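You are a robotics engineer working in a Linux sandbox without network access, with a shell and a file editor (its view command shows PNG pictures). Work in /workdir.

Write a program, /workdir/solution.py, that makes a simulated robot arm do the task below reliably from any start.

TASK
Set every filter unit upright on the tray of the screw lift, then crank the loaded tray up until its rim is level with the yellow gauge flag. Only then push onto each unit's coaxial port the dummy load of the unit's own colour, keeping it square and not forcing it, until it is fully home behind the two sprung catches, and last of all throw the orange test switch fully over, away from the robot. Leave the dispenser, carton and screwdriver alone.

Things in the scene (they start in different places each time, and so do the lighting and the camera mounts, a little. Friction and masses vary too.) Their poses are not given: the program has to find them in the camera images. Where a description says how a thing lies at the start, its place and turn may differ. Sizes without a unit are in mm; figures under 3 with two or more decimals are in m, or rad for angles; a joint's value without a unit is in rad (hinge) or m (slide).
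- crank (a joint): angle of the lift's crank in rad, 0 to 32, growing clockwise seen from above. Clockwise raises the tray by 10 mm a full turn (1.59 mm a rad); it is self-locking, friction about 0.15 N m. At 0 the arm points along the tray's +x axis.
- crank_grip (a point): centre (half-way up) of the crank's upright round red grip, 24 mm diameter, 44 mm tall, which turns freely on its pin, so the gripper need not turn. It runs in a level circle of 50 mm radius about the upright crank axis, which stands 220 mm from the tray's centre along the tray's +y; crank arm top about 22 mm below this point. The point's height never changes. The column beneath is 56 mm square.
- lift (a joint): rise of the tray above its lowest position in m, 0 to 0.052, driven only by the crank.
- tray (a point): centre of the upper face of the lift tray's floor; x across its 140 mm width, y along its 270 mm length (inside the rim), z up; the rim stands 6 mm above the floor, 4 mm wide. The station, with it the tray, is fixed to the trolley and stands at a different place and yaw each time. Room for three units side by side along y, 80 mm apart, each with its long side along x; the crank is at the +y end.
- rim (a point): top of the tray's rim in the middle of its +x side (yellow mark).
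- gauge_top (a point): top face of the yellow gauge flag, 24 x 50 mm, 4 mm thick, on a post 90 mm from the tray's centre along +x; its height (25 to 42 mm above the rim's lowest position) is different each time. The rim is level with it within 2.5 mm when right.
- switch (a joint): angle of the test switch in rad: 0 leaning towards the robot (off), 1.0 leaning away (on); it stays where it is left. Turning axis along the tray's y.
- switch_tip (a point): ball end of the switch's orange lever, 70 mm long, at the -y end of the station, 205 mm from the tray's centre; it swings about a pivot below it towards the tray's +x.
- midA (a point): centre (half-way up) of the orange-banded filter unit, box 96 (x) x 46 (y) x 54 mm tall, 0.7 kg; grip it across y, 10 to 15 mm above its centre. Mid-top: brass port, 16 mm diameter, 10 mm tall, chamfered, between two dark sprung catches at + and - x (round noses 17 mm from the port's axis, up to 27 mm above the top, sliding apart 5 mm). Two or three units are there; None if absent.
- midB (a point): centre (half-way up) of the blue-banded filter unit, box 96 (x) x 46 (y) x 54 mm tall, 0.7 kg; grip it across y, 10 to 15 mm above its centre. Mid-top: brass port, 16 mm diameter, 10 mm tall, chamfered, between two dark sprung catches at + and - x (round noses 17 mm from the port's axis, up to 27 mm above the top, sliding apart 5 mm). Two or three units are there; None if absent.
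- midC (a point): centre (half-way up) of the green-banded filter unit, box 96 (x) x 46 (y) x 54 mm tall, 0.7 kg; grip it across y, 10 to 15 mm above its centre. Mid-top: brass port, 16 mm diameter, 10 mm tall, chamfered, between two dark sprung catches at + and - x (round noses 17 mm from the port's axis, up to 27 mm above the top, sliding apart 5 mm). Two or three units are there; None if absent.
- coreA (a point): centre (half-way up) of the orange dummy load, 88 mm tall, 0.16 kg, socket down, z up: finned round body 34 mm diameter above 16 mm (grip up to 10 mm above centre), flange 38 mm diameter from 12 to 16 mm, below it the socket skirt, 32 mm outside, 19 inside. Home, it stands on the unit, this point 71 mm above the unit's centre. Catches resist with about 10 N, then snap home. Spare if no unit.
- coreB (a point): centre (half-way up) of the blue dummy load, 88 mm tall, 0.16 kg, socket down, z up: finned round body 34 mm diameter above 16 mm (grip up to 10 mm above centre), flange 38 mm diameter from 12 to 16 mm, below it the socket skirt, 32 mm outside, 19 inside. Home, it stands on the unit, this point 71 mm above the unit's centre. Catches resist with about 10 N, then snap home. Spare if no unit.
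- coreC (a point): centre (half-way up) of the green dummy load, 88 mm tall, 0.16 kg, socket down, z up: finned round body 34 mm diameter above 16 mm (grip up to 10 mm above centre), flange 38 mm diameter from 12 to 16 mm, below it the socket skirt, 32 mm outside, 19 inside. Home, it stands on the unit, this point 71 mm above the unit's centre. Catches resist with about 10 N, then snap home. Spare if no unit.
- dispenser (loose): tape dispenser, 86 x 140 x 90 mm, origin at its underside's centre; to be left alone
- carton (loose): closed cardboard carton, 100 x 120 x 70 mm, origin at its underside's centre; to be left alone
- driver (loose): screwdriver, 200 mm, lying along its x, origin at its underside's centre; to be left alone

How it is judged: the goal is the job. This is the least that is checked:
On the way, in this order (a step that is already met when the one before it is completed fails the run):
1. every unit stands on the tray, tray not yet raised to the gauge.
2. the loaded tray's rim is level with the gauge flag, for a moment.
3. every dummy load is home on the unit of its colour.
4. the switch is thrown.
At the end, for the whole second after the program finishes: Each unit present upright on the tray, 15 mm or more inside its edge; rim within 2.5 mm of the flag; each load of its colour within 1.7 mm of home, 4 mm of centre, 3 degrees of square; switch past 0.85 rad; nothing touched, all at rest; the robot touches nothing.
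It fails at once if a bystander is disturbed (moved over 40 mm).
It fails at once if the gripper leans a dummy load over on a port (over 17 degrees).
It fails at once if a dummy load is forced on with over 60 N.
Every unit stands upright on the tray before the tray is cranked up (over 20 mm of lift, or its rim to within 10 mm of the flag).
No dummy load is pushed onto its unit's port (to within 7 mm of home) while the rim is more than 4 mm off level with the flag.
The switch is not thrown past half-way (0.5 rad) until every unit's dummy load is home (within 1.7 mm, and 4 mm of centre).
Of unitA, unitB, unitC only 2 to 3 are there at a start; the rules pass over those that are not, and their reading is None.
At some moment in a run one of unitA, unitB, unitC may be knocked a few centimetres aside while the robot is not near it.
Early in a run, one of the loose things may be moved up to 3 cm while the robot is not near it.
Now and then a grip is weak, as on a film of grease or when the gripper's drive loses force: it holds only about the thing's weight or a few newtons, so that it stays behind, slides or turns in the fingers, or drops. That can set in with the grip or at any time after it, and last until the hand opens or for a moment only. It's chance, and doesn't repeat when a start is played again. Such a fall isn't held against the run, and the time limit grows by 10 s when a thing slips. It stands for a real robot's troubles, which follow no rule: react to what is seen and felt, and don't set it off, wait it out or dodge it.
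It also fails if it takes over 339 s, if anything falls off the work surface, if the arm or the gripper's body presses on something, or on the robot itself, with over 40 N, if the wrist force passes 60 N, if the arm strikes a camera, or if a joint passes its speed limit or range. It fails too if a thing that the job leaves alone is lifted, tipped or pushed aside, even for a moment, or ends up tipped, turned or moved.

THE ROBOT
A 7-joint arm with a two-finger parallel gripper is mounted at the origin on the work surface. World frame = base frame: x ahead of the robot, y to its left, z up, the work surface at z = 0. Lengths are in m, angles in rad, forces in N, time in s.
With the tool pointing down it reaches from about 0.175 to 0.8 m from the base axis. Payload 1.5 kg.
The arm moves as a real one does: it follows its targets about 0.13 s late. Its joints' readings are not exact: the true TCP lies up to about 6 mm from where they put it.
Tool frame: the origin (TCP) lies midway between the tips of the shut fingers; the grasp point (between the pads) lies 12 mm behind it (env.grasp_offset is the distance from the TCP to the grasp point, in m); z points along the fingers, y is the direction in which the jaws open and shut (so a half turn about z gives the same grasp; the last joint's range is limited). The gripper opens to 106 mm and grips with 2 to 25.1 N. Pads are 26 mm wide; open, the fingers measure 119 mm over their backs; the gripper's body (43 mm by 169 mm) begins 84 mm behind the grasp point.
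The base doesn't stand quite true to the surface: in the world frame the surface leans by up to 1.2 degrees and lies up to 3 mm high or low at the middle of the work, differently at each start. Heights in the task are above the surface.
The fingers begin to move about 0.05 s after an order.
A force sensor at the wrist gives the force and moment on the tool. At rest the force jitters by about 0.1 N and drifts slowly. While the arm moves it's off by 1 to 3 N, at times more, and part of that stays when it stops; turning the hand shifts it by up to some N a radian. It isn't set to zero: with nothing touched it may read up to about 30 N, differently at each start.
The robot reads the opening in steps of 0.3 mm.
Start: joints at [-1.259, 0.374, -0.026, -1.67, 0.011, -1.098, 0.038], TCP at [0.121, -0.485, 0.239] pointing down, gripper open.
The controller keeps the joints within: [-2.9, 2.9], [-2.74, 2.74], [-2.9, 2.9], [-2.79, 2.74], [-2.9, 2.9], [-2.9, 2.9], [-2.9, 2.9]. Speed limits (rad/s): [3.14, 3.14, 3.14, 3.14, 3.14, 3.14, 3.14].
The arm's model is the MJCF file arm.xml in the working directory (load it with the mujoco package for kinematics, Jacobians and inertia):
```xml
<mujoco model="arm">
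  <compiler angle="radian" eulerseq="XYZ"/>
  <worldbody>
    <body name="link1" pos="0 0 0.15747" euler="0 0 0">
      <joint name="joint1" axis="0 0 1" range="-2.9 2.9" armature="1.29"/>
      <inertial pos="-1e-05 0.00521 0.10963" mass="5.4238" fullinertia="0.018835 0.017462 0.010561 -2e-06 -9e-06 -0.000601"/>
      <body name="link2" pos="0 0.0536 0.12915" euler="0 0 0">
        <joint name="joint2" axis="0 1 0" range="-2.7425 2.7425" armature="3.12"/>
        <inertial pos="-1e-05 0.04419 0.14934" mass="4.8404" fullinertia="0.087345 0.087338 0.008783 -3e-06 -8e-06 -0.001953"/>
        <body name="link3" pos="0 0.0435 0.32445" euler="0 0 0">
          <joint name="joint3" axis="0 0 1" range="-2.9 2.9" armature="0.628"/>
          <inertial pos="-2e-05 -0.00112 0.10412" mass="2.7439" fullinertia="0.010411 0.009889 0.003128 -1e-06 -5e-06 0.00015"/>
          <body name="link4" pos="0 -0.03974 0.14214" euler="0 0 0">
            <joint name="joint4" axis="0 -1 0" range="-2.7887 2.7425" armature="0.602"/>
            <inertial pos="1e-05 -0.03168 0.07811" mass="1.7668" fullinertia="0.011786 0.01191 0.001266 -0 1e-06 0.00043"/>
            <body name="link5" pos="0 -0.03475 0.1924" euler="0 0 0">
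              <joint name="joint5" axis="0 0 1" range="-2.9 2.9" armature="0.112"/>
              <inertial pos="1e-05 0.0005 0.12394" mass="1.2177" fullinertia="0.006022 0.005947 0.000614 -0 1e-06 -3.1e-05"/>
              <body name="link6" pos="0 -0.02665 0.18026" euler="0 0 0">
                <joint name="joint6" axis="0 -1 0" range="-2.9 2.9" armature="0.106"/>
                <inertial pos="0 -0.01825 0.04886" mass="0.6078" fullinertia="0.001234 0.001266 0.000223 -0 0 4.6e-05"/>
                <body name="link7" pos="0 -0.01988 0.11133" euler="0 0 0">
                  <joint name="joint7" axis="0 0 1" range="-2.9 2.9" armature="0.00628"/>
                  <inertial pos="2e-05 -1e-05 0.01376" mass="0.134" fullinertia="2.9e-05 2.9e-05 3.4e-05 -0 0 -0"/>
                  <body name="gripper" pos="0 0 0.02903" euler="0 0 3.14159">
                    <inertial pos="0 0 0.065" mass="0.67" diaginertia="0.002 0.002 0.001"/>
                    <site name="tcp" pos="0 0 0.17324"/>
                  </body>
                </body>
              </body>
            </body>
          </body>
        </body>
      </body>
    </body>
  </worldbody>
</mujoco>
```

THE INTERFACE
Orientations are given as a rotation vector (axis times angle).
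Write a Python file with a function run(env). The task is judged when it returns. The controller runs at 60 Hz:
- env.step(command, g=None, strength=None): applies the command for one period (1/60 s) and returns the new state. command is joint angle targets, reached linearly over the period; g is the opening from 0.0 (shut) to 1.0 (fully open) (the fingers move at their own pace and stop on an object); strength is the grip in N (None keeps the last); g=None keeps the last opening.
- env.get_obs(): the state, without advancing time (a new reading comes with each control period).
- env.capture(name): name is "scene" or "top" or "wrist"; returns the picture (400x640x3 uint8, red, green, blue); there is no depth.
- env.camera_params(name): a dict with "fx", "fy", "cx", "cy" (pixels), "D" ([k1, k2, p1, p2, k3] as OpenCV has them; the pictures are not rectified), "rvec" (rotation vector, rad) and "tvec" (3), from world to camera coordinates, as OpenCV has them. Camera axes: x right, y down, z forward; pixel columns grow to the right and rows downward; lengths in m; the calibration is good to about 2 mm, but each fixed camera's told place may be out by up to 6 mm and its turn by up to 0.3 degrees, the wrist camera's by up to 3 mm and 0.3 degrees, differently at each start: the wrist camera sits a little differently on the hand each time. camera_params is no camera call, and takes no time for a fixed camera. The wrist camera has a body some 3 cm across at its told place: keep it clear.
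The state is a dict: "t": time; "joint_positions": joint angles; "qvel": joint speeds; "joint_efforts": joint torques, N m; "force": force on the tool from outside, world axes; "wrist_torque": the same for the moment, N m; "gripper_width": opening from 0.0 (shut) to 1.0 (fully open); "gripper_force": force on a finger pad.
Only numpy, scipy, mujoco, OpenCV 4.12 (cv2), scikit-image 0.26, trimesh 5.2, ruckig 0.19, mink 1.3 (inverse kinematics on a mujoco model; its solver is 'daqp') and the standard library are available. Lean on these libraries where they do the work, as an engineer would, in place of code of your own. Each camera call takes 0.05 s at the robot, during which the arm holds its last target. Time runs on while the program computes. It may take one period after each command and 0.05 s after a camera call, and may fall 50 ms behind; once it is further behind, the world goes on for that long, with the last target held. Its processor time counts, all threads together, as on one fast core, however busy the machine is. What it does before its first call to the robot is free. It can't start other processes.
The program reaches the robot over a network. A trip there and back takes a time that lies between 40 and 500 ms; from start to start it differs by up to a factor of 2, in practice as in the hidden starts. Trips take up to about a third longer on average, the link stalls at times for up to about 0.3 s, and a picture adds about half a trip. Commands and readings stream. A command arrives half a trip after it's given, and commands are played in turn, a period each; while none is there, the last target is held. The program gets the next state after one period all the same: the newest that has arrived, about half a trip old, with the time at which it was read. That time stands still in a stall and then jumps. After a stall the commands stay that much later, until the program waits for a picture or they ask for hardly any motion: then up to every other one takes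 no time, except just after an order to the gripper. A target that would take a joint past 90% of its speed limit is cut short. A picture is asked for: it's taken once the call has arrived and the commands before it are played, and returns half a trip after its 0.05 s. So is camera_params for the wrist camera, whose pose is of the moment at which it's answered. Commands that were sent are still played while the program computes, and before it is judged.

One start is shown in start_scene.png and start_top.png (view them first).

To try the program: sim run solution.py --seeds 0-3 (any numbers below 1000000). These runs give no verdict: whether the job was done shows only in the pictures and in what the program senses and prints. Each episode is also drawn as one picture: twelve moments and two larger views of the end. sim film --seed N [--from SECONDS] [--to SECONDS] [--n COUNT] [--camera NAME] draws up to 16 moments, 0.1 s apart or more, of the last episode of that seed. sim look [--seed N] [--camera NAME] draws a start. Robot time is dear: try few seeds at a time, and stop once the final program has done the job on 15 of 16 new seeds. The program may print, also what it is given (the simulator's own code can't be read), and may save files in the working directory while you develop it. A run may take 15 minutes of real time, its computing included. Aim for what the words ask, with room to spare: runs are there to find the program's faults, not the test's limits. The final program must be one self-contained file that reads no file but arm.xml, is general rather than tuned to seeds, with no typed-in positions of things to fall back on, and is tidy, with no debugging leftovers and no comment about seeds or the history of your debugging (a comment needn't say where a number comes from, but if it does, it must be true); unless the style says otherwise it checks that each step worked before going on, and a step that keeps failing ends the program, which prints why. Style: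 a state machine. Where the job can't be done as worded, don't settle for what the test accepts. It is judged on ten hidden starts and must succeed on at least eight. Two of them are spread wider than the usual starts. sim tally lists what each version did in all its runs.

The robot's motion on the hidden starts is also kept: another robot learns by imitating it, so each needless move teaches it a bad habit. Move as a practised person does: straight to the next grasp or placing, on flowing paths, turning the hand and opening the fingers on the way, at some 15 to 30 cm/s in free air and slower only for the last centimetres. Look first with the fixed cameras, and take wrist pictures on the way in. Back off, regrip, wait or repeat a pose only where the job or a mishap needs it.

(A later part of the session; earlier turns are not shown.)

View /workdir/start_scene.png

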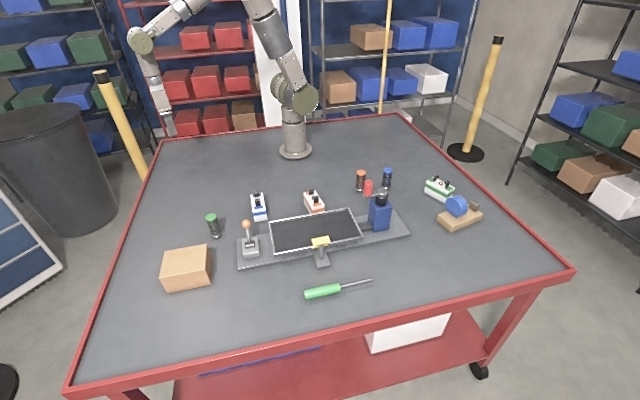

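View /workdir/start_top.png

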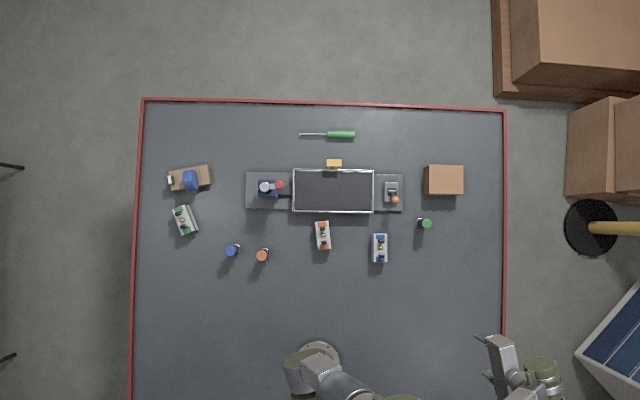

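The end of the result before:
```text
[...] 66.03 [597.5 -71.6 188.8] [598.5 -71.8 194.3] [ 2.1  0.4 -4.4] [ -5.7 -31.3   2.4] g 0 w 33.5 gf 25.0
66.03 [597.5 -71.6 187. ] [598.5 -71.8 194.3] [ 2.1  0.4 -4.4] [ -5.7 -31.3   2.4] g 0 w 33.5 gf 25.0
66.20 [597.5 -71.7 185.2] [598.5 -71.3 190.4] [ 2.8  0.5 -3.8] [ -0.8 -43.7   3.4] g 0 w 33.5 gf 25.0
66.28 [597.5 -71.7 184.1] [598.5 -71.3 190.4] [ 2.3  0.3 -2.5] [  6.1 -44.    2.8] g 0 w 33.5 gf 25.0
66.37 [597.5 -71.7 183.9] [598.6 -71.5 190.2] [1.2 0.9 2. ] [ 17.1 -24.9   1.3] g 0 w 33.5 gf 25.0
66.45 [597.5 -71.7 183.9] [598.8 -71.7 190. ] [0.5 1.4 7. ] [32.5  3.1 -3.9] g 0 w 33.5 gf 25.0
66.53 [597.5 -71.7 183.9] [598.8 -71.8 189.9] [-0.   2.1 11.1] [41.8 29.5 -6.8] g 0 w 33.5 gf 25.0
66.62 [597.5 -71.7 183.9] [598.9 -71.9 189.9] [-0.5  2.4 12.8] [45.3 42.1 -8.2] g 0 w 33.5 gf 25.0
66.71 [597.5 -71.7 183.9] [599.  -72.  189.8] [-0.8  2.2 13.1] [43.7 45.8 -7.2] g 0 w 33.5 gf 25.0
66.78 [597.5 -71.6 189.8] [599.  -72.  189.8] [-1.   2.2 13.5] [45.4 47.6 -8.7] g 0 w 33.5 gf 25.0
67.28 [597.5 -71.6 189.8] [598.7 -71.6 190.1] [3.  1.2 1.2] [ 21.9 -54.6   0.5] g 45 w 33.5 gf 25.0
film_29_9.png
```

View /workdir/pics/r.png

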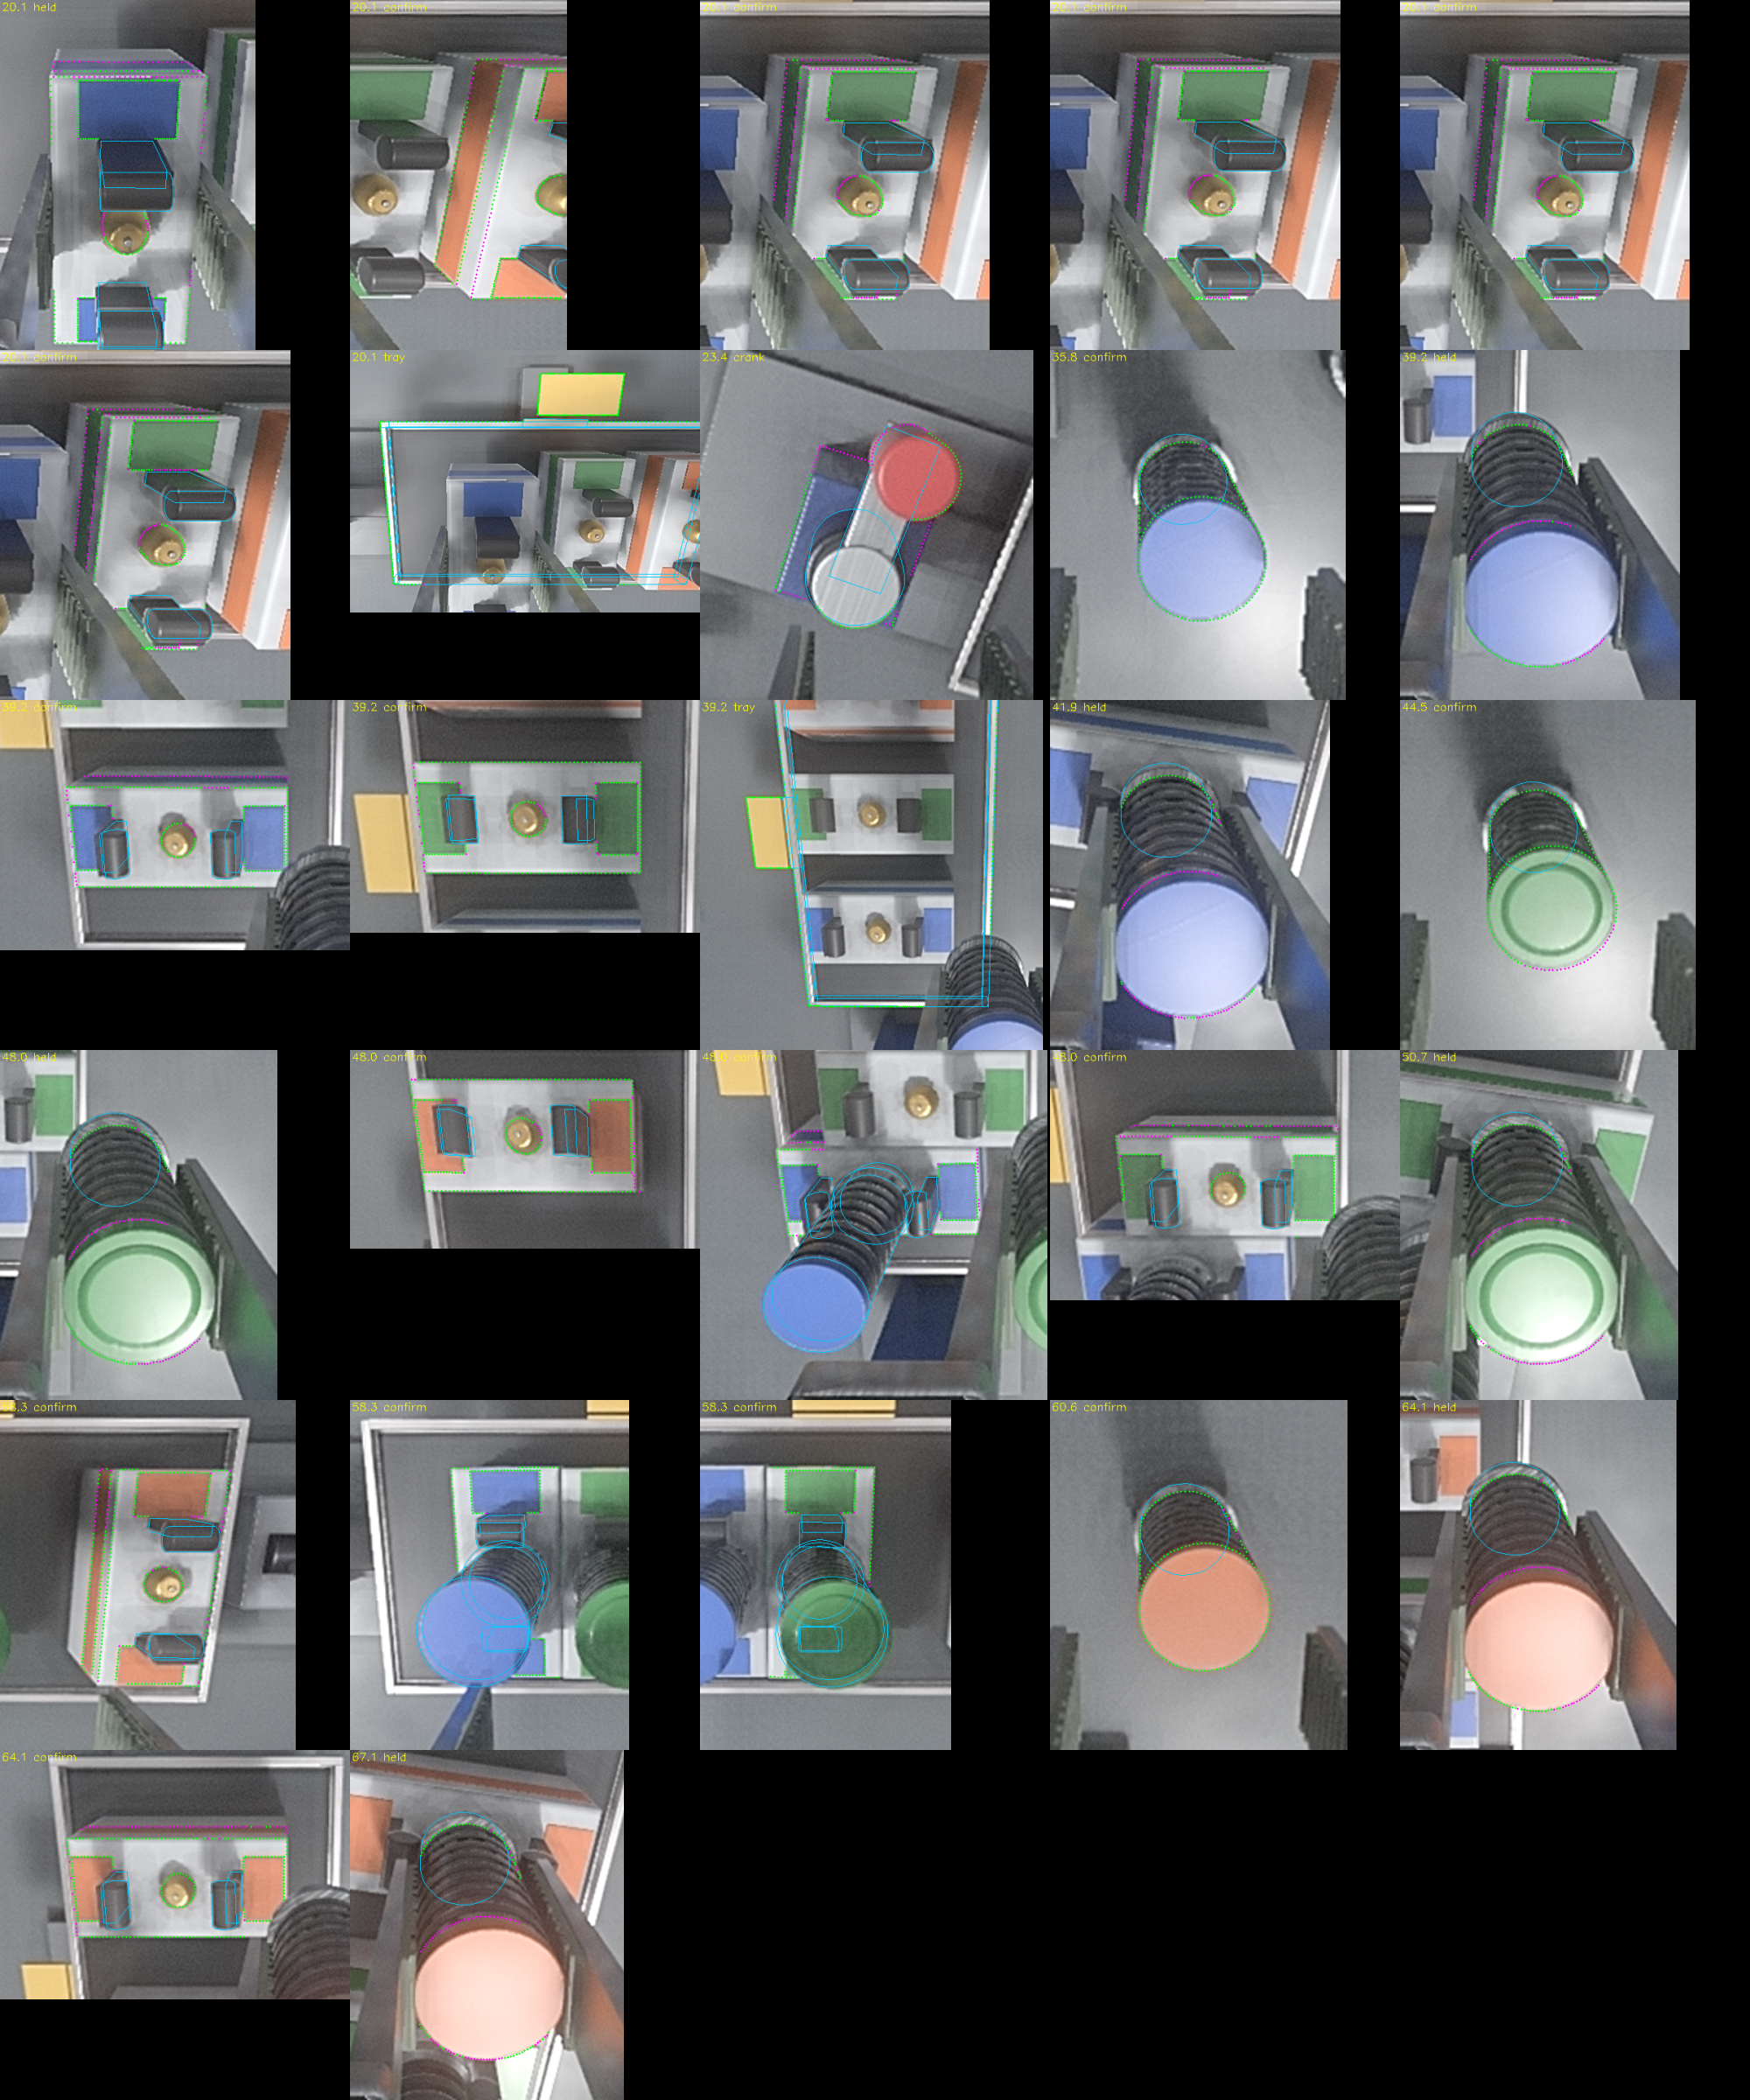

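```bash
cd /workdir && sh dev/build.sh; wc -l dev/p*.py solution.py; cat dev/p1_vision.py
```

```bash
cd /workdir && cat dev/p2_world.py
```

```bash
cd /workdir && cat dev/p3_arm.py
```

```bash
cd /workdir && head -c 28000 dev/p4_job.py
```

```bash
cd /workdir && tail -c +28001 dev/p4_job.py; cat dev/tail.py dev/flt.py dev/build.sh; sim tally
```

```text
   351 dev/p1_vision.py
   203 dev/p2_world.py
   281 dev/p3_arm.py
   757 dev/p4_job.py
  1568 solution.py
  3160 total
"""Load filter units on a screw lift, crank it to its gauge, fit the dummy loads, throw the switch.

Every thing is modelled as a stack of coloured convex parts. It is found by template matching and
measured by fitting its outline to the edges in a picture. A state machine (class Job) does the work.
"""
from collections import namedtuple
from itertools import product

import cv2
import mink
import mujoco
import numpy as np
import ruckig
from scipy.spatial.transform import Rotation

MM = 1e-3
DT = 1 / 60

# ---------------------------------------------------------------------------------- geometry


def frame(x=0.0, y=0.0, z=0.0, yaw=0.0, pitch=0.0, roll=0.0):
    """4x4 transform: a turn by roll about x, pitch about y and yaw about z, then a shift."""
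    T = np.eye(4)
    T[:3, :3] = Rotation.from_euler("xyz", [roll, pitch, yaw]).as_matrix()
    T[:3, 3] = x, y, z
    return T


def nudged(T, d):
    """T shifted by d[:3] and turned about its own origin by the rotation vector d[3:6]."""
    out = np.eye(4)
    out[:3, :3] = cv2.Rodrigues(np.array(d[3:6], float))[0] @ T[:3, :3]
    out[:3, 3] = T[:3, 3] + d[:3]
    return out


def moved(T, points):
    return np.asarray(points) @ T[:3, :3].T + T[:3, 3]


def yaw_of(T):
    return np.arctan2(T[1, 0], T[0, 0])


def wrap(angle, period=2 * np.pi):
    return (angle + period / 2) % period - period / 2


def box(x0, x1, y0, y1, z0, z1):
    """Corners, in m, of a box given in mm."""
    return np.array(list(product((x0, x1), (y0, y1), (z0, z1)))) * MM


def drum(radius, z0, z1, x=0.0, top_radius=None, sides=32):
    """Corners, in m, of an upright cylinder or cone given in mm."""
    a = np.arange(sides) * 2 * np.pi / sides
    rings = [np.c_[x + r * np.cos(a), r * np.sin(a), np.full(sides, z)]
             for r, z in ((radius, z0), (top_radius or radius, z1))]
    return np.vstack(rings) * MM


def ball(radius, z):
    """Points, in m, spread over a sphere on the z axis given in mm."""
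    h = np.linspace(-1, 1, 400)
    a = np.arange(400) * np.pi * (3 - np.sqrt(5))
    r = np.sqrt(1 - h * h)
    return (radius * np.c_[r * np.cos(a), r * np.sin(a), h] + (0, 0, z)) * MM


# ---------------------------------------------------------------------------------- how things look

# A convex, evenly coloured piece of a thing. Only outlines between two sharp parts are measured.
Part = namedtuple("Part", "corners rgb sharp", defaults=(True,))

COLOURS = {"orange": (225, 130, 85), "blue": (70, 105, 190), "green": (75, 150, 90)}
SURFACE, WHITE, GREY, DARK = (115, 118, 122), (205, 207, 210), (130, 132, 135), (40, 40, 42)
YELLOW, RED, BRASS, NAVY = (240, 205, 110), (210, 70, 75), (190, 155, 70), (50, 70, 130)
TAN, PAD_GREEN = (190, 150, 110), (95, 105, 88)

UNIT_HALF = np.array([48, 23, 27]) * MM
LOAD_HALF = np.array([19, 19, 44]) * MM
CATCH_HEIGHT = 27 * MM
HOME_HEIGHT = 71 * MM           # a seated load's centre above its unit's centre
TRAY_HALF = np.array([70, 135]) * MM
RIM_HEIGHT = 6 * MM
TRAY_HEIGHT = 45 * MM           # the lowered tray's floor above the surface, roughly
CRANK_Y, CRANK_RADIUS = 220 * MM, 50 * MM
CRANK_HEIGHT = 183 * MM         # the grip's centre above the surface
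LIFT_PER_RAD = 10 * MM / (2 * np.pi)
SWITCH_Y, PIVOT_HEIGHT, LEVER, BALL_RADIUS = -205 * MM, 35 * MM, 70 * MM, 13 * MM
LEAN_OFF, LEAN_ON = -0.55, 0.45  # the lever's lean from upright at its stops


def unit_parts(rgb):
    parts = [Part(box(-48, 48, -23, 23, -27, 2), GREY), Part(box(-48.3, 48.3, -23.3, 23.3, 2, 17.4), rgb),
             Part(box(-48, 48, -23, 23, 17.4, 26.9), GREY), Part(box(-48.15, 48.15, -23.2, 23.2, 27, 27), WHITE),
             Part(np.vstack([drum(7.1, 27, 32), drum(7.1, 32, 37, top_radius=5.2)]), BRASS)]
    for s in (-1, 1):
        roller = drum(5, -9, 9, sides=12)[:, [0, 2, 1]] + np.array([s * 22, 0, 49]) * MM
        parts += [Part(box(s * 29, s * 47, -15, 15, 27, 27.6), rgb),
                  Part(box(s * 23, s * 28, -8, 8, 27, 49), DARK, False), Part(roller, DARK, False)]
    return parts


def load_parts(rgb):
    return [Part(drum(16, -44, -32), GREY, False), Part(drum(18.7, -32, -28), SURFACE),
            Part(drum(16.6, -28, 39), DARK), Part(drum(17.1, 39, 44), rgb)]


def lying_load_parts(rgb):
    """Seen from the side, the coloured core shows between the fins, which are no darker than a shadow."""
    core = tuple(0.45 * np.array(rgb) + 0.55 * np.array((75, 75, 78)))
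    return [Part(drum(16, -44, -28), (150, 150, 152), False), Part(drum(17, -28, 39), (96, 99, 103)),
            Part(drum(12, -28, 39), core), Part(drum(17.1, 39, 44), rgb)]


def tray_parts():
    rim = [(-74.2, -69.8, -139, 139), (69.8, 74.2, -139, 139), (-74, 74, -139.2, -134.8), (-74, 74, 134.8, 139.2)]
    return ([Part(box(-70, 70, -135, 135, 0, 0), (85, 85, 88), False)]
            + [Part(box(*bar, -4, 5.9), GREY, False) for bar in rim]
            + [Part(box(*bar, 6, 6), WHITE) for bar in rim]
            + [Part(box(70, 76, -25, 25, 2, 6.4), YELLOW, False)])


TRAY = tray_parts()
FLAG = [Part(box(77.9, 102.1, -25.1, 25.1, -4, 0), YELLOW)]
COLUMN = [Part(box(-28, 28, -28, 28, -173, -70.5), NAVY), Part(drum(19, -70.5, -30), DARK, False)]
CRANK = [Part(box(0, 58, -10, 10, -30, -23), WHITE, False), Part(drum(15.6, -24, -18.5), WHITE),
         Part(drum(11.9, -22, 22, x=50), RED)]
SWITCH_LEVER = [Part(drum(4, 0, 60, sides=8), GREY, False), Part(ball(12.8, 70), COLOURS["orange"])]
CARTON = [Part(box(-50, 50, -60, 60, -35, 35), TAN)]
DISPENSER = [Part(box(-35, 35, -70, 70, -45, -21), (160, 135, 95)),
             Part(drum(38, -15, 15)[:, [0, 2, 1]] + np.array([-6, 0, 7]) * MM, (70, 100, 165))]
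DRIVER = [Part(drum(3.5, 0, 100, sides=8)[:, [2, 0, 1]], WHITE),
          Part(drum(13, -100, 0, sides=12)[:, [2, 0, 1]], (85, 165, 100))]

# The hand's frame has its origin at the grasp point, z towards the wrist and x towards the camera.


def pad_parts(width):
    inner = width / 2 / MM
    return [Part(box(-12.5, 12.5, s * inner, s * (inner + 2), -10, 41), PAD_GREEN) for s in (-1, 1)]


def finger_parts(width):
    """The fingers, a little oversize: they hide what is behind them."""
    inner = width / 2 / MM
    return [Part(box(-14, 14, s * (inner - 0.5), s * (inner + thickness), bottom, 84), GREY, False)
            for s in (-1, 1) for thickness, bottom in ((7, -13), (34, 70))]


# ---------------------------------------------------------------------------------- pictures

# Red, green, blue -> brightness and two opponent colours.
OPPONENT = np.array([[0.3, 0.5, 0.2], [1, -1, 0], [0.5, 0.5, -1]], np.float32)

# One rigid piece of a model in a picture.
Body = namedtuple("Body", "parts pose")
Fit = namedtuple("Fit", "x cov support")


def camera_pose(params):
    T = np.eye(4)
    T[:3, :3] = Rotation.from_rotvec(params["rvec"]).as_matrix()
    T[:3, 3] = params["tvec"]
    return np.linalg.inv(T)


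class Lens:
    def __init__(self, params):
        self.K = np.array([[params["fx"], 0, params["cx"]], [0, params["fy"], params["cy"]], [0, 0, 1]])
        self.maps = cv2.initUndistortRectifyMap(self.K, np.array(params["D"]), None, self.K, (640, 400),
                                                cv2.CV_32FC1)


class View:
    """A rectified picture, the pose of its camera, and the bodies known to stand in the way."""

    def __init__(self, picture, lens, pose, cover=()):
        self.rgb = cv2.remap(picture, *lens.maps, cv2.INTER_CUBIC, borderMode=cv2.BORDER_REPLICATE)
        self.image = cv2.transform(self.rgb.astype(np.float32), OPPONENT)
        self.K, self.pose, self.cover = lens.K, pose, list(cover)
        self.eye = pose[:3, 3]
        self.matrix = lens.K @ np.linalg.inv(pose)[:3]

    def project(self, points):
        p = points @ self.matrix[:, :3].T + self.matrix[:, 3]
        return p[..., :2] / np.maximum(p[..., 2:], 0.01)

    def shows(self, point):
        u, v = self.project(point)
        return 0 <= u < 640 and 0 <= v < 400

    def on_level(self, pixel, z):
        """The point at height z that is seen at a pixel."""
        ray = self.pose[:3, :3] @ np.linalg.solve(self.K, [*pixel, 1.0])
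        return self.eye + ray * (z - self.eye[2]) / min(ray[2], -1e-3)

    def pixel_size(self, point):
        return np.linalg.norm(point - self.eye) / self.K[0, 0]

    def blobs(self, rgb, z, min_area, spread=0.5):
        """Centres of the patches of a colour larger than min_area (m^2), taken to lie at height z."""
        tint = cv2.blur(self.image, (3, 3))[..., 1:]
        tint = tint - np.median(tint[::8, ::8], axis=(0, 1))
        wanted = (OPPONENT @ rgb)[1:] / np.linalg.norm((OPPONENT @ rgb)[1:])
        along, across = (tint @ np.float32(d) for d in (wanted, wanted[::-1] * (1, -1)))
        mask = (along > 20) & (np.abs(across) < spread * along)
        _, _, stats, centres = cv2.connectedComponentsWithStats(mask.astype(np.uint8))
        points = [(self.on_level(c, z), n) for c, n in zip(centres[1:], stats[1:, cv2.CC_STAT_AREA]) if n > 5]
        return [p for p, n in points if n * self.pixel_size(p) ** 2 > min_area]

    def silhouettes(self, bodies):
        """(body number, part, outline in the body's frame, outline in pixels), hindmost part first."""
        for number, (parts, pose) in enumerate(bodies):
            eye_z = (self.eye - pose[:3, 3]) @ pose[:3, 2]
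            for part in sorted(parts, key=lambda p: min(p.corners[:, 2].max() - eye_z,
                                                        eye_z - p.corners[:, 2].min())):
                uv = self.project(moved(pose, part.corners))
                hull = cv2.convexHull(uv.astype(np.float32), returnPoints=False)[:, 0]
                yield number, part, part.corners[hull], uv[hull]

    def match(self, bodies, reach, detail, brightness=0.6):
        """Slide a drawing of the bodies up to `reach` over the picture, resolved to `detail` (both in m).

        `brightness` is the weight of brightness against colour.
        Returns the best correlation and the level shift of the first body that gives it.
        """
        origin = bodies[0].pose[:3, 3]
        if not self.shows(origin):
            return 0.0, np.zeros(3)
        size, weight = self.pixel_size(origin), np.float32([brightness, 1, 1])
        step = max(1.0, detail / size)
        shapes = [(part.rgb, uv) for _, part, _, uv in self.silhouettes(bodies)]
        corners = np.vstack([uv for _, uv in shapes]).clip((-100, -100), (740, 500))
        low = corners.min(0) - 3 * step
        w, h = ((corners.max(0) - low) / step + 4).astype(int)
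        drawing = np.full((4 * h, 4 * w, 3), SURFACE, np.uint8)
        for rgb, uv in shapes:
            cv2.fillConvexPoly(drawing, np.int32(16 * (4 * (uv - low) / step + 1.5)), rgb, cv2.LINE_8, 4)
        drawing = cv2.resize(drawing, (w, h), interpolation=cv2.INTER_AREA)
        drawing = cv2.transform(drawing.astype(np.float32), OPPONENT) * weight
        r = int(reach / size / step) + 1
        warp = np.array([[step, 0, low[0] - r * step], [0, step, low[1] - r * step]])
        window = cv2.warpAffine(self.image, warp, (w + 2 * r, h + 2 * r), borderMode=cv2.BORDER_REPLICATE,
                                flags=cv2.INTER_LINEAR | cv2.WARP_INVERSE_MAP) * weight
        scores = cv2.matchTemplate(cv2.blur(window, (2, 2)), cv2.blur(drawing, (2, 2)), cv2.TM_CCOEFF_NORMED)
        _, score, _, at = cv2.minMaxLoc(scores)
        return score, self.on_level(self.project(origin) + (np.array(at) - r) * step, origin[2]) - origin

    def edges(self, bodies, reach):
        """Sample the picture across the bodies' visible outlines, `reach` pixels to either side."""
        layers = np.zeros((400, 640), np.uint8)
        looks, sharp, rows = [SURFACE], [True], []
        for layer, (number, part, local, uv) in enumerate(self.silhouettes([*bodies, *self.cover]), 1):
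            cv2.fillConvexPoly(layers, np.int32(16 * uv), layer, cv2.LINE_8, 4)
            looks.append(part.rgb)
            sharp.append(part.sharp and number < len(bodies))
            if sharp[-1]:
                side = np.roll(uv, -1, 0) - uv
                length = np.linalg.norm(side, axis=1) + 1e-9
                ends = np.cumsum(length)
                s = np.linspace(0, ends[-1], int(np.clip(ends[-1] / 2, 12, 160)), endpoint=False)
                i = np.searchsorted(ends, s, "right")
                share = (1 - (ends[i] - s) / length[i])[:, None]
                point = local[i] + share * (np.roll(local, -1, 0) - local)[i]
                rows.append(np.c_[np.full(len(s), number), np.full(len(s), layer), point,
                                  self.project(moved(bodies[number].pose, point)),
                                  side[i][:, ::-1] * (1, -1) / length[i, None]])
        rows = np.vstack(rows)
        rows = rows[np.all((rows[:, 5:7] > 3) & (rows[:, 5:7] < (636, 396)), axis=1)]
        layer, pixel, normal = rows[:, 1].astype(int), rows[:, 5:7], rows[:, 7:]
        deep, inside, outside = (layers[tuple(np.rint(pixel + k * normal).astype(int).T[::-1])]
                                 for k in (-3, -1, 1.6))

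        # Each edge is looked for in colour if the two sides differ in colour, else in brightness.
        looks = np.array(looks, np.float32) @ OPPONENT.T
        contrast = looks[layer] - looks[outside]
        coloured = np.linalg.norm(contrast[:, 1:], axis=1) > 15
        contrast *= np.where(coloured[:, None], (0, 1, 1), (1, 0, 0))
        strength = np.linalg.norm(contrast, axis=1)
        visible = np.where(coloured, deep == layer, inside <= layer) & (outside < layer)
        keep = visible & np.array(sharp)[outside] & (strength > 15)
        if keep.sum() < 10:
            return None
        rows, pixel, normal = rows[keep], pixel[keep], normal[keep]
        offsets = np.arange(-reach - 1, reach + 1.1, 0.5)
        grid = (pixel[:, None] + offsets[:, None] * normal[:, None]).astype(np.float32)
        profile = cv2.remap(self.image, grid, None, cv2.INTER_LINEAR, borderMode=cv2.BORDER_REPLICATE)
        profile = np.einsum("nkc,nc->nk", profile, contrast[keep] / strength[keep, None] ** 2)
        drop = profile[:, :-4] + profile[:, 1:-3] - profile[:, 3:-1] - profile[:, 4:]
        return Edges(self, rows[:, 0].astype(int), rows[:, 2:5], pixel, normal, offsets[2:-2], drop)


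class Edges(namedtuple("Edges", "view body point pixel normal offsets drop")):
    """Outline points, and how sharply the picture changes as expected at offsets along their normals."""

    def shifts(self, bodies):
        """How far the points move along their normals when the bodies take other poses."""
        poses = np.array([body.pose for body in bodies])[self.body]
        points = np.einsum("nij,nj->ni", poses[:, :3, :3], self.point) + poses[:, :3, 3]
        return np.sum((self.view.project(points) - self.pixel) * self.normal, axis=1)

    def peaks(self):
        """The offset of the best edge near each point, and whether it is one."""
        k = 1 + np.argmax((self.drop * np.exp(-0.5 * (self.offsets / self.offsets[-1]) ** 2))[:, 1:-1], axis=1)
        before, peak, after = (self.drop[np.arange(len(k)), k + j] for j in (-1, 0, 1))
        fraction = 0.25 * (after - before) / np.maximum(2 * peak - before - after, 1e-6)
        return self.offsets[k] + np.clip(fraction, -0.5, 0.5), peak > 0.2

    def best_guess(self, jacobian, prior):
        """Cross-entropy search for the x that lays most of the outline on edges."""
        random = np.random.default_rng(0)
        mean, cov = np.zeros(len(prior)), np.eye(len(prior))
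        for blur in (5, 4, 3, 2, 1.5, 1):
            evidence = cv2.GaussianBlur(np.clip(self.drop[::2], 0, 1.2), (31, 1), blur)
            evidence[:, [0, -1]] = 0
            x = mean + random.standard_normal((500, len(prior))) @ np.linalg.cholesky(cov).T
            k = np.rint(2 * ((x * prior) @ jacobian[::2].T - self.offsets[0])).astype(int)
            score = evidence[np.arange(len(evidence)), k.clip(0, len(self.offsets) - 1)].mean(1)
            elite = x[np.argsort(0.003 * np.sum(x ** 2, axis=1) - score)[:40]]
            mean, cov = elite.mean(0), 1.3 * np.cov(elite.T) + 1e-8 * np.eye(len(prior))
        return elite[0] * prior


def fit(view, model, prior, search=0):
    """Find the x at which the outlines of the bodies model(x) lie on a picture's edges.

    x = 0 is the first guess and `prior` its standard deviations; it may be `search` pixels out.
    The result's support is the share of the outline that was found where the fit puts it.
    """
    prior = np.asarray(prior, float)
    stiffness, x = np.diag(prior ** -2), np.zeros(len(prior))
    for stage, reach in enumerate((search, 3, 2, 2)):
        if not reach:
            continue
        edges = view.edges(model(x), reach)
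        if edges is None:
            return Fit(x, np.diag(prior ** 2), 0.0)
        jacobian = np.array([edges.shifts(model(x + 1e-5 * e)) / 1e-5 for e in np.eye(len(x))]).T
        if stage == 0:
            x = edges.best_guess(jacobian, prior)
            continue
        miss, found = edges.peaks()
        for scale in (reach / 2, reach / 2.5, reach / 3):
            weighted = jacobian.T * (found / (1 + (miss / scale) ** 2) ** 2)
            information = weighted @ jacobian + stiffness
            step = np.linalg.solve(information, weighted @ miss - stiffness @ x)
            x, miss = x + step, miss - jacobian @ step
    return Fit(x, np.linalg.inv(information), np.mean(found & (np.abs(miss) < 1)))
```

```text


# ---------------------------------------------------------------------------------- the world

# An upright prism that the hand keeps clear of: a rectangle grown by a radius, solid up to `top`.
Obstacle = namedtuple("Obstacle", "x y yaw half_x half_y radius top")


def block(pose, half_x, half_y, top, radius=0.0):
    return Obstacle(pose[0, 3], pose[1, 3], yaw_of(pose), half_x, half_y, radius, pose[2, 3] + top)


class Failure(Exception):
    """The job cannot go on."""


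class Thing:
    """A loose thing, with its origin at its centre."""

    def __init__(self, kind, colour, parts, half, symmetry):
        self.kind, self.colour, self.parts, self.half = kind, colour, parts, np.array(half)
        self.rgb = COLOURS.get(colour, TAN)
        self.symmetry = symmetry        # the least turn about its z after which it looks the same
        self.pose = None
        self.done = False
        self.rider = []                 # the parts of the load that sits on a unit

    def __str__(self):
        return f"the {self.colour} {self.kind}"

    @property
    def position(self):
        return self.pose[:3, 3]

    @property
    def upright(self):
        return self.pose[2, 2] > np.cos(0.2)

    def body(self, pose=None):
        pose = self.pose if pose is None else pose
        if self.kind == "load" and abs(pose[2, 2]) < 0.5:
            return Body(lying_load_parts(self.rgb), pose)
        return Body(self.parts + self.rider, pose)

    def rests(self, fallen):
        """The orientations in which it can stand upright, or else lie on a level surface."""
        if not fallen:
            return [frame(yaw=yaw) for yaw in np.arange(0, self.symmetry or 0.1, np.pi / 12)]
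        ways = [dict(pitch=np.pi / 2)]
        if self.kind == "unit":
            ways += [dict(roll=np.pi / 2), dict(roll=np.pi)]
        return [frame(yaw=yaw, **way) for way in ways for yaw in np.arange(0, 2 * np.pi, np.pi / 10)]

    def covers(self, point, margin):
        return bool(np.all(np.abs(moved(np.linalg.inv(self.pose), point)[:2]) < self.half[:2] + margin))

    def obstacle(self):
        if self.kind == "load" and self.upright:
            return block(self.pose, 0, 0, self.half[2], self.half[0])
        if self.upright:
            return block(self.pose, *self.half + (0, 0, CATCH_HEIGHT * (self.kind == "unit")))
        corners = moved(self.pose, np.vstack([part.corners for part in self.parts]))
        centre, size, degrees = cv2.minAreaRect(corners[:, :2].astype(np.float32))
        return Obstacle(*centre, np.radians(degrees), size[0] / 2, size[1] / 2, 0.0, corners[:, 2].max())

    def measure(self, view, pose, shift, tilt):
        """Refine a pose that is known to within `shift` and `tilt`. Returns it and its support."""
        turn = 0.05 if self.symmetry or abs(pose[2, 2]) < 0.9 else 1e-4
        result = fit(view, lambda x: [self.body(nudged(pose, x))], [shift] * 3 + [tilt, tilt, turn], 12)
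        return nudged(pose, result.x), result.support


class Station:
    """The screw lift with its crank, gauge flag and switch."""

    def __init__(self, tray):
        self.tray = tray                # the pose of the tray's floor
        self.lift = 3 * MM
        self.level_lift = 34 * MM       # the lift at which the rim is level with the flag
        self.readings = []              # (level_lift, weight) from each wrist picture of the flag
        self.angle = 0.0                # the crank's, clockwise
        self.place_doubt, self.tilt_doubt = 6 * MM, 0.012

    @property
    def gap(self):
        """The flag's top above the rim."""
        return self.level_lift - self.lift

    @property
    def base(self):
        """The frame on the surface below the tray's centre."""
        return self.tray @ frame(z=-TRAY_HEIGHT - self.lift)

    @property
    def hub(self):
        """The frame on the crank's axis at the height of the grip's centre."""
        return self.base @ frame(0, CRANK_Y, CRANK_HEIGHT)

    @property
    def pivot(self):
        return self.base @ frame(0, SWITCH_Y, PIVOT_HEIGHT)

    def local(self, pose):
        return np.linalg.inv(self.tray) @ pose

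    def over_tray(self, point):
        return bool(np.all(np.abs(moved(np.linalg.inv(self.tray), point)[:2]) < TRAY_HALF))

    def edge_margin(self, unit):
        """How far the whole of a unit's foot is inside the tray's edge."""
        corners = moved(self.local(unit.pose), box(-48, 48, -23, 23, -27, -27))
        return np.min(TRAY_HALF - np.abs(corners[:, :2]))

    def floor(self, point):
        """The frame of the level, tray or surface, that lies below a point."""
        level = self.tray if self.over_tray(point) else self.base
        return level @ frame(*moved(np.linalg.inv(level), point)[:2])

    def tray_bodies(self, x):
        """Tray and flag, with the tray's pose changed by x[:6] and the gap by x[6]."""
        tray = nudged(self.tray, x)
        return [Body(TRAY, tray), Body(FLAG, tray @ frame(z=RIM_HEIGHT + self.gap + x[6]))]

    def bodies(self, x=np.zeros(8)):
        """The whole station, with the crank's angle changed by x[7]."""
        shift = nudged(self.tray, x) @ np.linalg.inv(self.tray)
        return self.tray_bodies(x) + [Body(SWITCH_LEVER, shift @ self.pivot @ frame(pitch=LEAN_OFF)),
                                      Body(COLUMN, shift @ self.hub),
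                                      Body(CRANK, shift @ self.hub @ frame(yaw=-self.angle - x[7]))]

    @classmethod
    def find(cls, top):
        """Find the station in the overhead picture by its yellow flag and its red grip."""
        guesses = []
        for flag, grip in product(top.blobs(YELLOW, TRAY_HEIGHT + 0.04, 4e-4, 0.3),
                                  top.blobs(RED, CRANK_HEIGHT + 0.01, 2e-4, 0.3)):
            if not 0.16 < np.linalg.norm((grip - flag)[:2]) < 0.32:
                continue
            bearing = np.arctan2(grip[1] - flag[1], grip[0] - flag[0]) - np.arctan2(CRANK_Y, -0.09)
            for yaw in bearing + np.arange(-0.3, 0.31, 0.04):
                station = cls(frame(*flag[:2], TRAY_HEIGHT + 3 * MM, yaw) @ frame(-0.09))
                score, shift = top.match(station.bodies()[:-1], 0.015, 0)
                station.tray[:3, 3] += shift
                x, y, _ = moved(np.linalg.inv(station.hub), grip)
                station.angle = np.arctan2(-y, x)
                guesses.append((score - 5 * abs(np.hypot(x, y) - CRANK_RADIUS), station))
        score, station = max(guesses, key=lambda g: g[0], default=(0, None))
        if score < 0.35:
            raise Failure("the station is not to be seen")
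        x = fit(top, station.bodies, [0.005, 0.005, 1e-4, 1e-4, 1e-4, 0.03, 1e-4, 0.1]).x
        station.tray = nudged(station.tray, x)
        station.angle = wrap(station.angle + x[7] - 2.7) + 2.7
        station.lift = station.angle * LIFT_PER_RAD
        station.tray[2, 3] = TRAY_HEIGHT + station.lift
        return station

    def measure_tray(self, view):
        """Refine the tray's pose from a wrist picture, and add what it shows of the gap to the readings."""
        prior = [self.place_doubt] * 3 + [self.tilt_doubt] * 2 + [3 * self.place_doubt, 6 * MM]
        result = fit(view, self.tray_bodies, prior, 24)
        doubt = np.sqrt(np.diag(result.cov))
        note('tray', result.support, hand_pose(nudged(self.tray, result.x), 0) * 1e3, (self.gap + result.x[6]) * 1e3, doubt[3:] * 1e3, view=(view, self.tray_bodies(result.x)))
        if result.support < 0.7:
            return False
        self.tray = nudged(self.tray, result.x)
        self.place_doubt, self.tilt_doubt = 2 * MM, max(doubt[3:5].max(), 0.003)
        if doubt[6] < 1.5 * MM:
            self.readings.append((self.lift + self.gap + result.x[6], np.hypot(doubt[6], 0.3 * MM) ** -2))
            lifts, weights = np.transpose(self.readings)
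            self.level_lift = np.average(lifts, weights=weights)
        return True

    def turn_to(self, angle):
        rise = (angle - self.angle) * LIFT_PER_RAD
        self.angle, self.lift = angle, self.lift + rise
        self.tray = self.tray @ frame(z=rise)
        return rise

    def obstacles(self):
        base, crank = self.base, self.hub @ frame(yaw=-self.angle)
        return [block(base @ frame(y=0.035), 0.065, 0.29, 0.008),
                block(self.tray, *TRAY_HALF + 4 * MM, RIM_HEIGHT),
                block(self.tray @ frame(0.09), 0.012, 0.025, RIM_HEIGHT + self.gap),
                block(self.pivot, 0.034, 0, LEVER + BALL_RADIUS, BALL_RADIUS),
                block(self.pivot, 0.036, 0.026, 0.01),
                block(self.hub, 0.028, 0.028, -0.07),
                block(crank @ frame(0.022), 0.022, 0, -0.019, 0.019),
                block(crank @ frame(CRANK_RADIUS), 0, 0, 0.022, 0.012)]

    def search(self, view, thing, spots, reach, rests, height=0.0):
        """Best (score, pose) of a thing resting within reach of one of the spots, `height` above the floor."""

        def trial(spot, rest, reach):
            floor = self.floor(spot) @ frame(yaw=-yaw_of(self.tray))
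            pose = floor @ frame(z=height + np.abs(rest[2, :3]) @ thing.half) @ rest
            score, shift = view.match([thing.body(pose)], reach, 2.5 * MM)
            return score, nudged(pose, [*shift, 0, 0, 0]), rest

        if not len(spots):
            return 0.0, None
        _, pose, rest = max((trial(spot, rest, reach) for spot in spots for rest in rests), key=lambda t: t[0])
        turns = (0, -0.06, 0.06, -0.12, 0.12) if thing.symmetry or abs(rest[2, 2]) < 0.5 else (0,)
        return max((trial(pose[:3, 3], frame(yaw=turn) @ rest, 0.01) for turn in turns), key=lambda t: t[0])[:2]
```

```text


# ---------------------------------------------------------------------------------- motion

# A hand pose is the vector (x, y, z, yaw, pitch, roll) of the hand's frame; all angles zero is fingers down.

FULL_OPENING, FINGER = 106 * MM, 6.5 * MM     # the widest opening, and a finger's thickness
SPEED, RISE_SPEED, TURN_SPEED = 0.27, 0.2, 1.4
TURN_LENGTH = SPEED / TURN_SPEED    # the travel that takes as long as a turn of one radian
MARGIN = 22 * MM                    # kept from everything while travelling
GRIP_FORCE = 25.0
BUMP = 18.0                         # newtons
SHOULDER_HEIGHT, UPPER_ARM, FOREARM, WRIST_LENGTH = 0.287, 0.467, 0.373, 0.302
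YAW_RANGE = 2.65                    # the last joint's reach to either side of the arm's bearing


def hand_pose(T, near_yaw):
    roll, pitch, yaw = Rotation.from_matrix(T[:3, :3]).as_euler("xyz")
    return np.r_[T[:3, 3], near_yaw + wrap(yaw - near_yaw), pitch, roll]


def raised(pose, height):
    return pose + np.array([0, 0, height, 0, 0, 0])


def out_of_reach(pose):
    """Whether a hand pose is beyond the arm's stretch or would flip or wind up its wrist, elbow up."""
    hand = frame(*pose)
    x, y, z = moved(hand, (0, 0, WRIST_LENGTH))
    bearing, out, up = np.arctan2(y, x), np.hypot(x, y), z - SHOULDER_HEIGHT
    stretch = np.hypot(out, up)
    if not 0.2 < stretch < UPPER_ARM + FOREARM - 0.02:
        return True
    droop = np.arccos((stretch ** 2 + FOREARM ** 2 - UPPER_ARM ** 2) / (2 * stretch * FOREARM)) - np.arctan2(up, out)
    wrist = frame(yaw=bearing, pitch=np.pi / 2 + droop).T @ hand @ frame(pitch=np.pi)
    swivel, turn = np.arctan2(wrist[1, 2], wrist[0, 2]), np.arctan2(wrist[2, 1], -wrist[2, 0])
    return abs(swivel) > 1.4 or abs(turn) > YAW_RANGE or abs(pose[3] - bearing) > np.pi


def ramp(distance, speed, acceleration=0.9):
    """Progress from 0 to 1, period by period, of a jerk-limited move."""
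    if abs(distance) < 1e-5:
        return np.ones(1)
    move, trajectory = ruckig.InputParameter(1), ruckig.Trajectory(1)
    move.target_position = [abs(distance)]
    move.max_velocity, move.max_acceleration, move.max_jerk = [speed], [acceleration], [6 * acceleration]
    ruckig.Ruckig(1).calculate(move, trajectory)
    times = np.linspace(0, trajectory.duration, int(np.ceil(trajectory.duration / DT)) + 1)[1:]
    return np.array([trajectory.at_time(t)[0][0] for t in times]) / abs(distance)


def stroke(change, speed=SPEED):
    """The offsets, period by period, of a straight move by a change of pose."""
    length = max(np.linalg.norm(change[:3]), np.linalg.norm(change[3:]) * TURN_LENGTH)
    return ramp(length, speed)[:, None] * change


def blend(start, strokes, overlaps):
    """Add strokes up to one path, each setting off some periods before the one ahead of it ends."""
    begins = [0]
    for ahead, overlap in zip(strokes, overlaps):
        begins.append(begins[-1] + max(len(ahead) - int(overlap), 0))
    path = np.tile(start, (max(b + len(s) for b, s in zip(begins, strokes)), 1))
    for begin, offsets in zip(begins, strokes):
        path[begin:begin + len(offsets)] += offsets
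        path[begin + len(offsets):] += offsets[-1]
    return path


def ease_in(start, goal, last, speed):
    """A straight path whose `last` stretch is taken at a low speed."""
    change = goal - start
    share = min(1.0, last / max(np.linalg.norm(change[:3]), 1e-6))
    return blend(start, [stroke(change * (1 - share), RISE_SPEED), stroke(change * share, speed)], [10])


def lattice(x, y, z):
    return np.array(list(product(x, y, z)), float) * MM


def hull_points(width, camera, held=None):
    """Points on the outside of the hand, and of the thing it holds, in the hand's frame."""
    back = (width / 2 + FINGER) / MM
    points = [lattice((-13, 0, 13), (-back, -width / 2 / MM, width / 2 / MM, back), (-12, 20)),
              lattice((-13, 13), (-back - 26, -back, back, back + 26), (70,)),
              lattice((-22, 0, 22), np.linspace(-85, 85, 11), (84,)),
              lattice((-16, 0, 16), (-16, 0, 16), (-16,)) + camera,
              drum(48, 150, 150, sides=12)[:12]]
    if held:
        thing, pose = held
        if thing.kind == "load":
            points.append(moved(pose, drum(19, -44, 44, sides=8)))
        else:
            points.append(moved(pose, lattice(np.linspace(-48, 48, 6), (-23, 0, 23), (-27, 27))))
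    return np.vstack(points)


def clearances(poses, points, obstacles):
    """The distance from the hand's points to each obstacle, for each pose."""
    poses, o = np.atleast_2d(poses), Obstacle(*np.float32(obstacles).T)
    turns = Rotation.from_euler("xyz", poses[:, :2:-1]).as_matrix()
    p = np.float32(points @ turns.transpose(0, 2, 1) + poses[:, None, :3])[..., None]
    dx, dy, c, s = p[:, :, 0] - o.x, p[:, :, 1] - o.y, np.cos(o.yaw), np.sin(o.yaw)
    x, y = np.abs(c * dx + s * dy) - o.half_x, np.abs(c * dy - s * dx) - o.half_y
    beside = np.sqrt(np.maximum(x, 0) ** 2 + np.maximum(y, 0) ** 2) + np.minimum(np.maximum(x, y), 0) - o.radius
    return np.maximum(beside, p[:, :, 2] - o.top).min(axis=1)


def route(start, goal, points, obstacles, steep=False):
    """The quickest of a family of arched paths that keeps clear of the obstacles; `steep` ones lift off first."""
    change = goal - start
    level = change * (1, 1, 0, 1, 1, 1)
    span = np.linalg.norm(change[:2])
    middle = (start + goal)[:2] / 2
    obstacles = [o for o in obstacles if np.hypot(o.x - middle[0], o.y - middle[1])
                 < span / 2 + np.hypot(o.half_x, o.half_y) + 0.2] or obstacles
    at_ends = clearances([start, goal], points, obstacles)

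    def shortfall(path):
        poses = path[np.linspace(0, len(path) - 1, 30).astype(int)]
        wanted = MARGIN
        for end, clear in zip((start, goal), at_ends):
            away = np.linalg.norm((poses - end) * (1, 1, 0, 0.05, 0.05, 0.05), axis=1)
            wanted = np.minimum(wanted, clear + 0.25 * away[:, None])
        return np.max(wanted - clearances(poses, points, obstacles))

    side = np.array([change[1], -change[0], 0, 0, 0, 0]) / max(span, 1e-6)
    side *= -np.sign(side[:2] @ middle)
    crossings = []
    for bow in (0, 0.06, 0.12):
        if not bow or (span > 2 * bow and np.linalg.norm(middle + bow * side[:2]) > 0.3):
            length = max(np.hypot(span, 2.6 * bow), np.linalg.norm(change[3:]) * TURN_LENGTH)
            s = ramp(length, SPEED)[:, None]
            crossings.append(s * level + 4 * s * (1 - s) * bow * side)
    options = [] if steep else [(0, [stroke(change)], [])]
    eagerness = [(0.55, 1), (0.55, 0.55), (0.25, 0.25)] + ([] if steep else [(1, 1), (1, 0.55)])
    for extra in (0, 0.02, 0.04, 0.06, 0.085, 0.11, 0.14, 0.18, 0.23):
        height = max(start[2], goal[2]) + extra
        up, down = (stroke(raised(np.zeros(6), dz), RISE_SPEED) for dz in (height - start[2], goal[2] - height))
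        for across, (lead, lag) in product(crossings, eagerness):
            overlaps = [max(lead * len(up), len(up) - 24 if lead > 0.5 else 0), min(lag * len(down), len(across))]
            cost = max(len(up) + len(across) + len(down) - sum(overlaps), len(up)) * DT + 6 * extra
            options.append((cost, [up, across, down], overlaps))
    best = (np.inf, None)
    for _, strokes, overlaps in sorted(options, key=lambda option: option[0]):
        path = blend(start, strokes, overlaps)
        best = min(best, (shortfall(path), path), key=lambda b: b[0])
        if best[0] < 1.5 * MM:
            break
    note('route', best[0] * 1e3, len(best[1]), best[1][:, 2].max()) if best[0] > 1.5 * MM else 0
    return best[1]


class Arm:
    """Plays paths of hand poses, works the fingers and takes pictures."""

    def __init__(self, env):
        self.env, self.state = env, env.get_obs()
        model = mujoco.MjModel.from_xml_path("arm.xml")
        self.target, self.sensed = mink.Configuration(model), mink.Configuration(model)
        self.target.update(self.state["joint_positions"])
        self.reach_task = mink.FrameTask("tcp", "site", position_cost=1.0, orientation_cost=0.5)
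        self.elbow_task = mink.PostureTask(model, cost=[0, 0, 0.02, 0, 0, 0, 0], gain=0.01)
        self.elbow_task.set_target(np.zeros(model.nq))
        self.limits = [mink.ConfigurationLimit(model, min_distance_from_limits=0.05),
                       mink.VelocityLimit(model, {model.joint(j).name: 2.5 for j in range(model.njnt)})]
        self.tool = frame(z=-env.grasp_offset, roll=np.pi)
        self.pose, self.periods = hand_pose(self.hand, 0.0), 0
        self.opening = FULL_OPENING
        params = {name: env.camera_params(name) for name in ("top", "scene", "wrist")}
        self.lenses = {name: Lens(p) for name, p in params.items()}
        self.cameras = {name: camera_pose(p) for name, p in params.items()}
        self.mount = np.linalg.inv(self.hand) @ self.cameras["wrist"]

    @property
    def hand(self):
        """The hand's frame according to the joints' readings."""
        self.sensed.update(self.state["joint_positions"])
        return self.sensed.get_transform_frame_to_world("tcp", "site").as_matrix() @ np.linalg.inv(self.tool)

    @property
    def width(self):
        return self.state["gripper_width"] * FULL_OPENING

    @property
    def force(self):
        return self.state["force"]

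    def step(self, pose):
        self.pose, self.periods = pose, self.periods + 1
        self.reach_task.set_target(mink.SE3.from_matrix(frame(*pose) @ self.tool))
        velocity = mink.solve_ik(self.target, [self.reach_task, self.elbow_task], DT, "daqp", 1e-5,
                                 limits=self.limits)
        self.target.integrate_inplace(velocity, DT)
        self.state = self.env.step(self.target.q, self.opening / FULL_OPENING, GRIP_FORCE)

    def hold(self, periods):
        for _ in range(periods):
            self.step(self.pose)

    def play(self, path, alarm=None, opening=None):
        """Follow a path, setting the fingers once under way. On an alarm, brake along it and return False."""
        for i, pose in enumerate(path):
            if opening is not None and (np.linalg.norm((pose - path[0])[:3]) > 0.08 or i > 0.8 * len(path)):
                self.opening = opening
            self.step(pose)
            if alarm and alarm():
                for at in i + np.cumsum(np.linspace(1, 0, 12)):
                    self.step(np.array([np.interp(at, np.arange(len(path)), c) for c in path.T]))
                return False
        return True

    def press(self, path, direction, limit, zone, bump=BUMP):
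        """Follow a path until something resists along `direction`, and rest against it.

        It stops at `limit` newtons within `zone` of the path's end, and at `bump` newtons before that.
        Returns the greatest resistance felt.
        """
        rest, most = self.force, 0.0
        for pose in np.vstack([path, np.tile(path[-1], (20, 1))]):
            self.step(pose)
            here = self.hand[:3, 3]
            resistance = (rest - self.force) @ direction
            most = max(most, resistance)
            if (resistance > (limit if (path[-1, :3] - here) @ direction < zone else bump)
                    or np.linalg.norm(self.force - rest) > 1.2 * bump):
                break
        self.step(self.pose + np.r_[direction * min((here - self.pose[:3]) @ direction, 0), 0, 0, 0])
        return most

    def close(self, meanwhile=None):
        """Shut the fingers until they stand still, afresh if the grip feels weak. Returns the width they hold."""
        for retry in (False, True):
            if retry:
                self.release(4 * MM)
            self.opening = 0.0
            start, widths = self.width, []
            self.hold(1)
            if meanwhile and not retry:
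                meanwhile()
            for _ in range(60):
                self.hold(1)
                widths.append(self.width)
                if len(widths) > 4 and widths[-5] - self.width < 0.4 * MM < start - self.width:
                    if self.state["gripper_force"] > GRIP_FORCE / 2:
                        return self.width
                    if len(widths) > 30:
                        break
            if self.width < 5 * MM:
                break
        return self.width

    def release(self, play=6 * MM, meanwhile=None):
        """Open by `play` on either side, and wait until the fingers have let go."""
        start = self.width
        self.opening = min(start + 2 * play, FULL_OPENING)
        self.hold(1)
        if meanwhile:
            meanwhile()
        for _ in range(60):
            if self.width > (start + self.opening) / 2:
                break
            self.hold(1)

    def look(self, name, settle=8):
        """Take a picture; for the wrist camera, once the arm has caught up with its target."""
        if name != "wrist":
            return View(self.env.capture(name), self.lenses[name], self.cameras[name])
        self.hold(settle)
        picture = self.env.capture(name)
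        self.state = self.env.get_obs()
        hand = self.hand
        return View(picture, self.lenses[name], hand @ self.mount, [Body(finger_parts(self.width), hand)])

    def calibrate_camera(self):
        """Correct the wrist camera's place on the hand by where it sees the finger pads."""
        view = View(self.env.capture("wrist"), self.lenses["wrist"], self.mount)
        result = fit(view, lambda x: [Body(pad_parts(self.width), frame(*x))], [2 * MM] * 3, 12)
        note('pads', result.x * 1e3, result.support)
        if result.support > 0.35 and np.linalg.norm(result.x) < 5 * MM:
            self.mount = frame(*-result.x) @ self.mount
```

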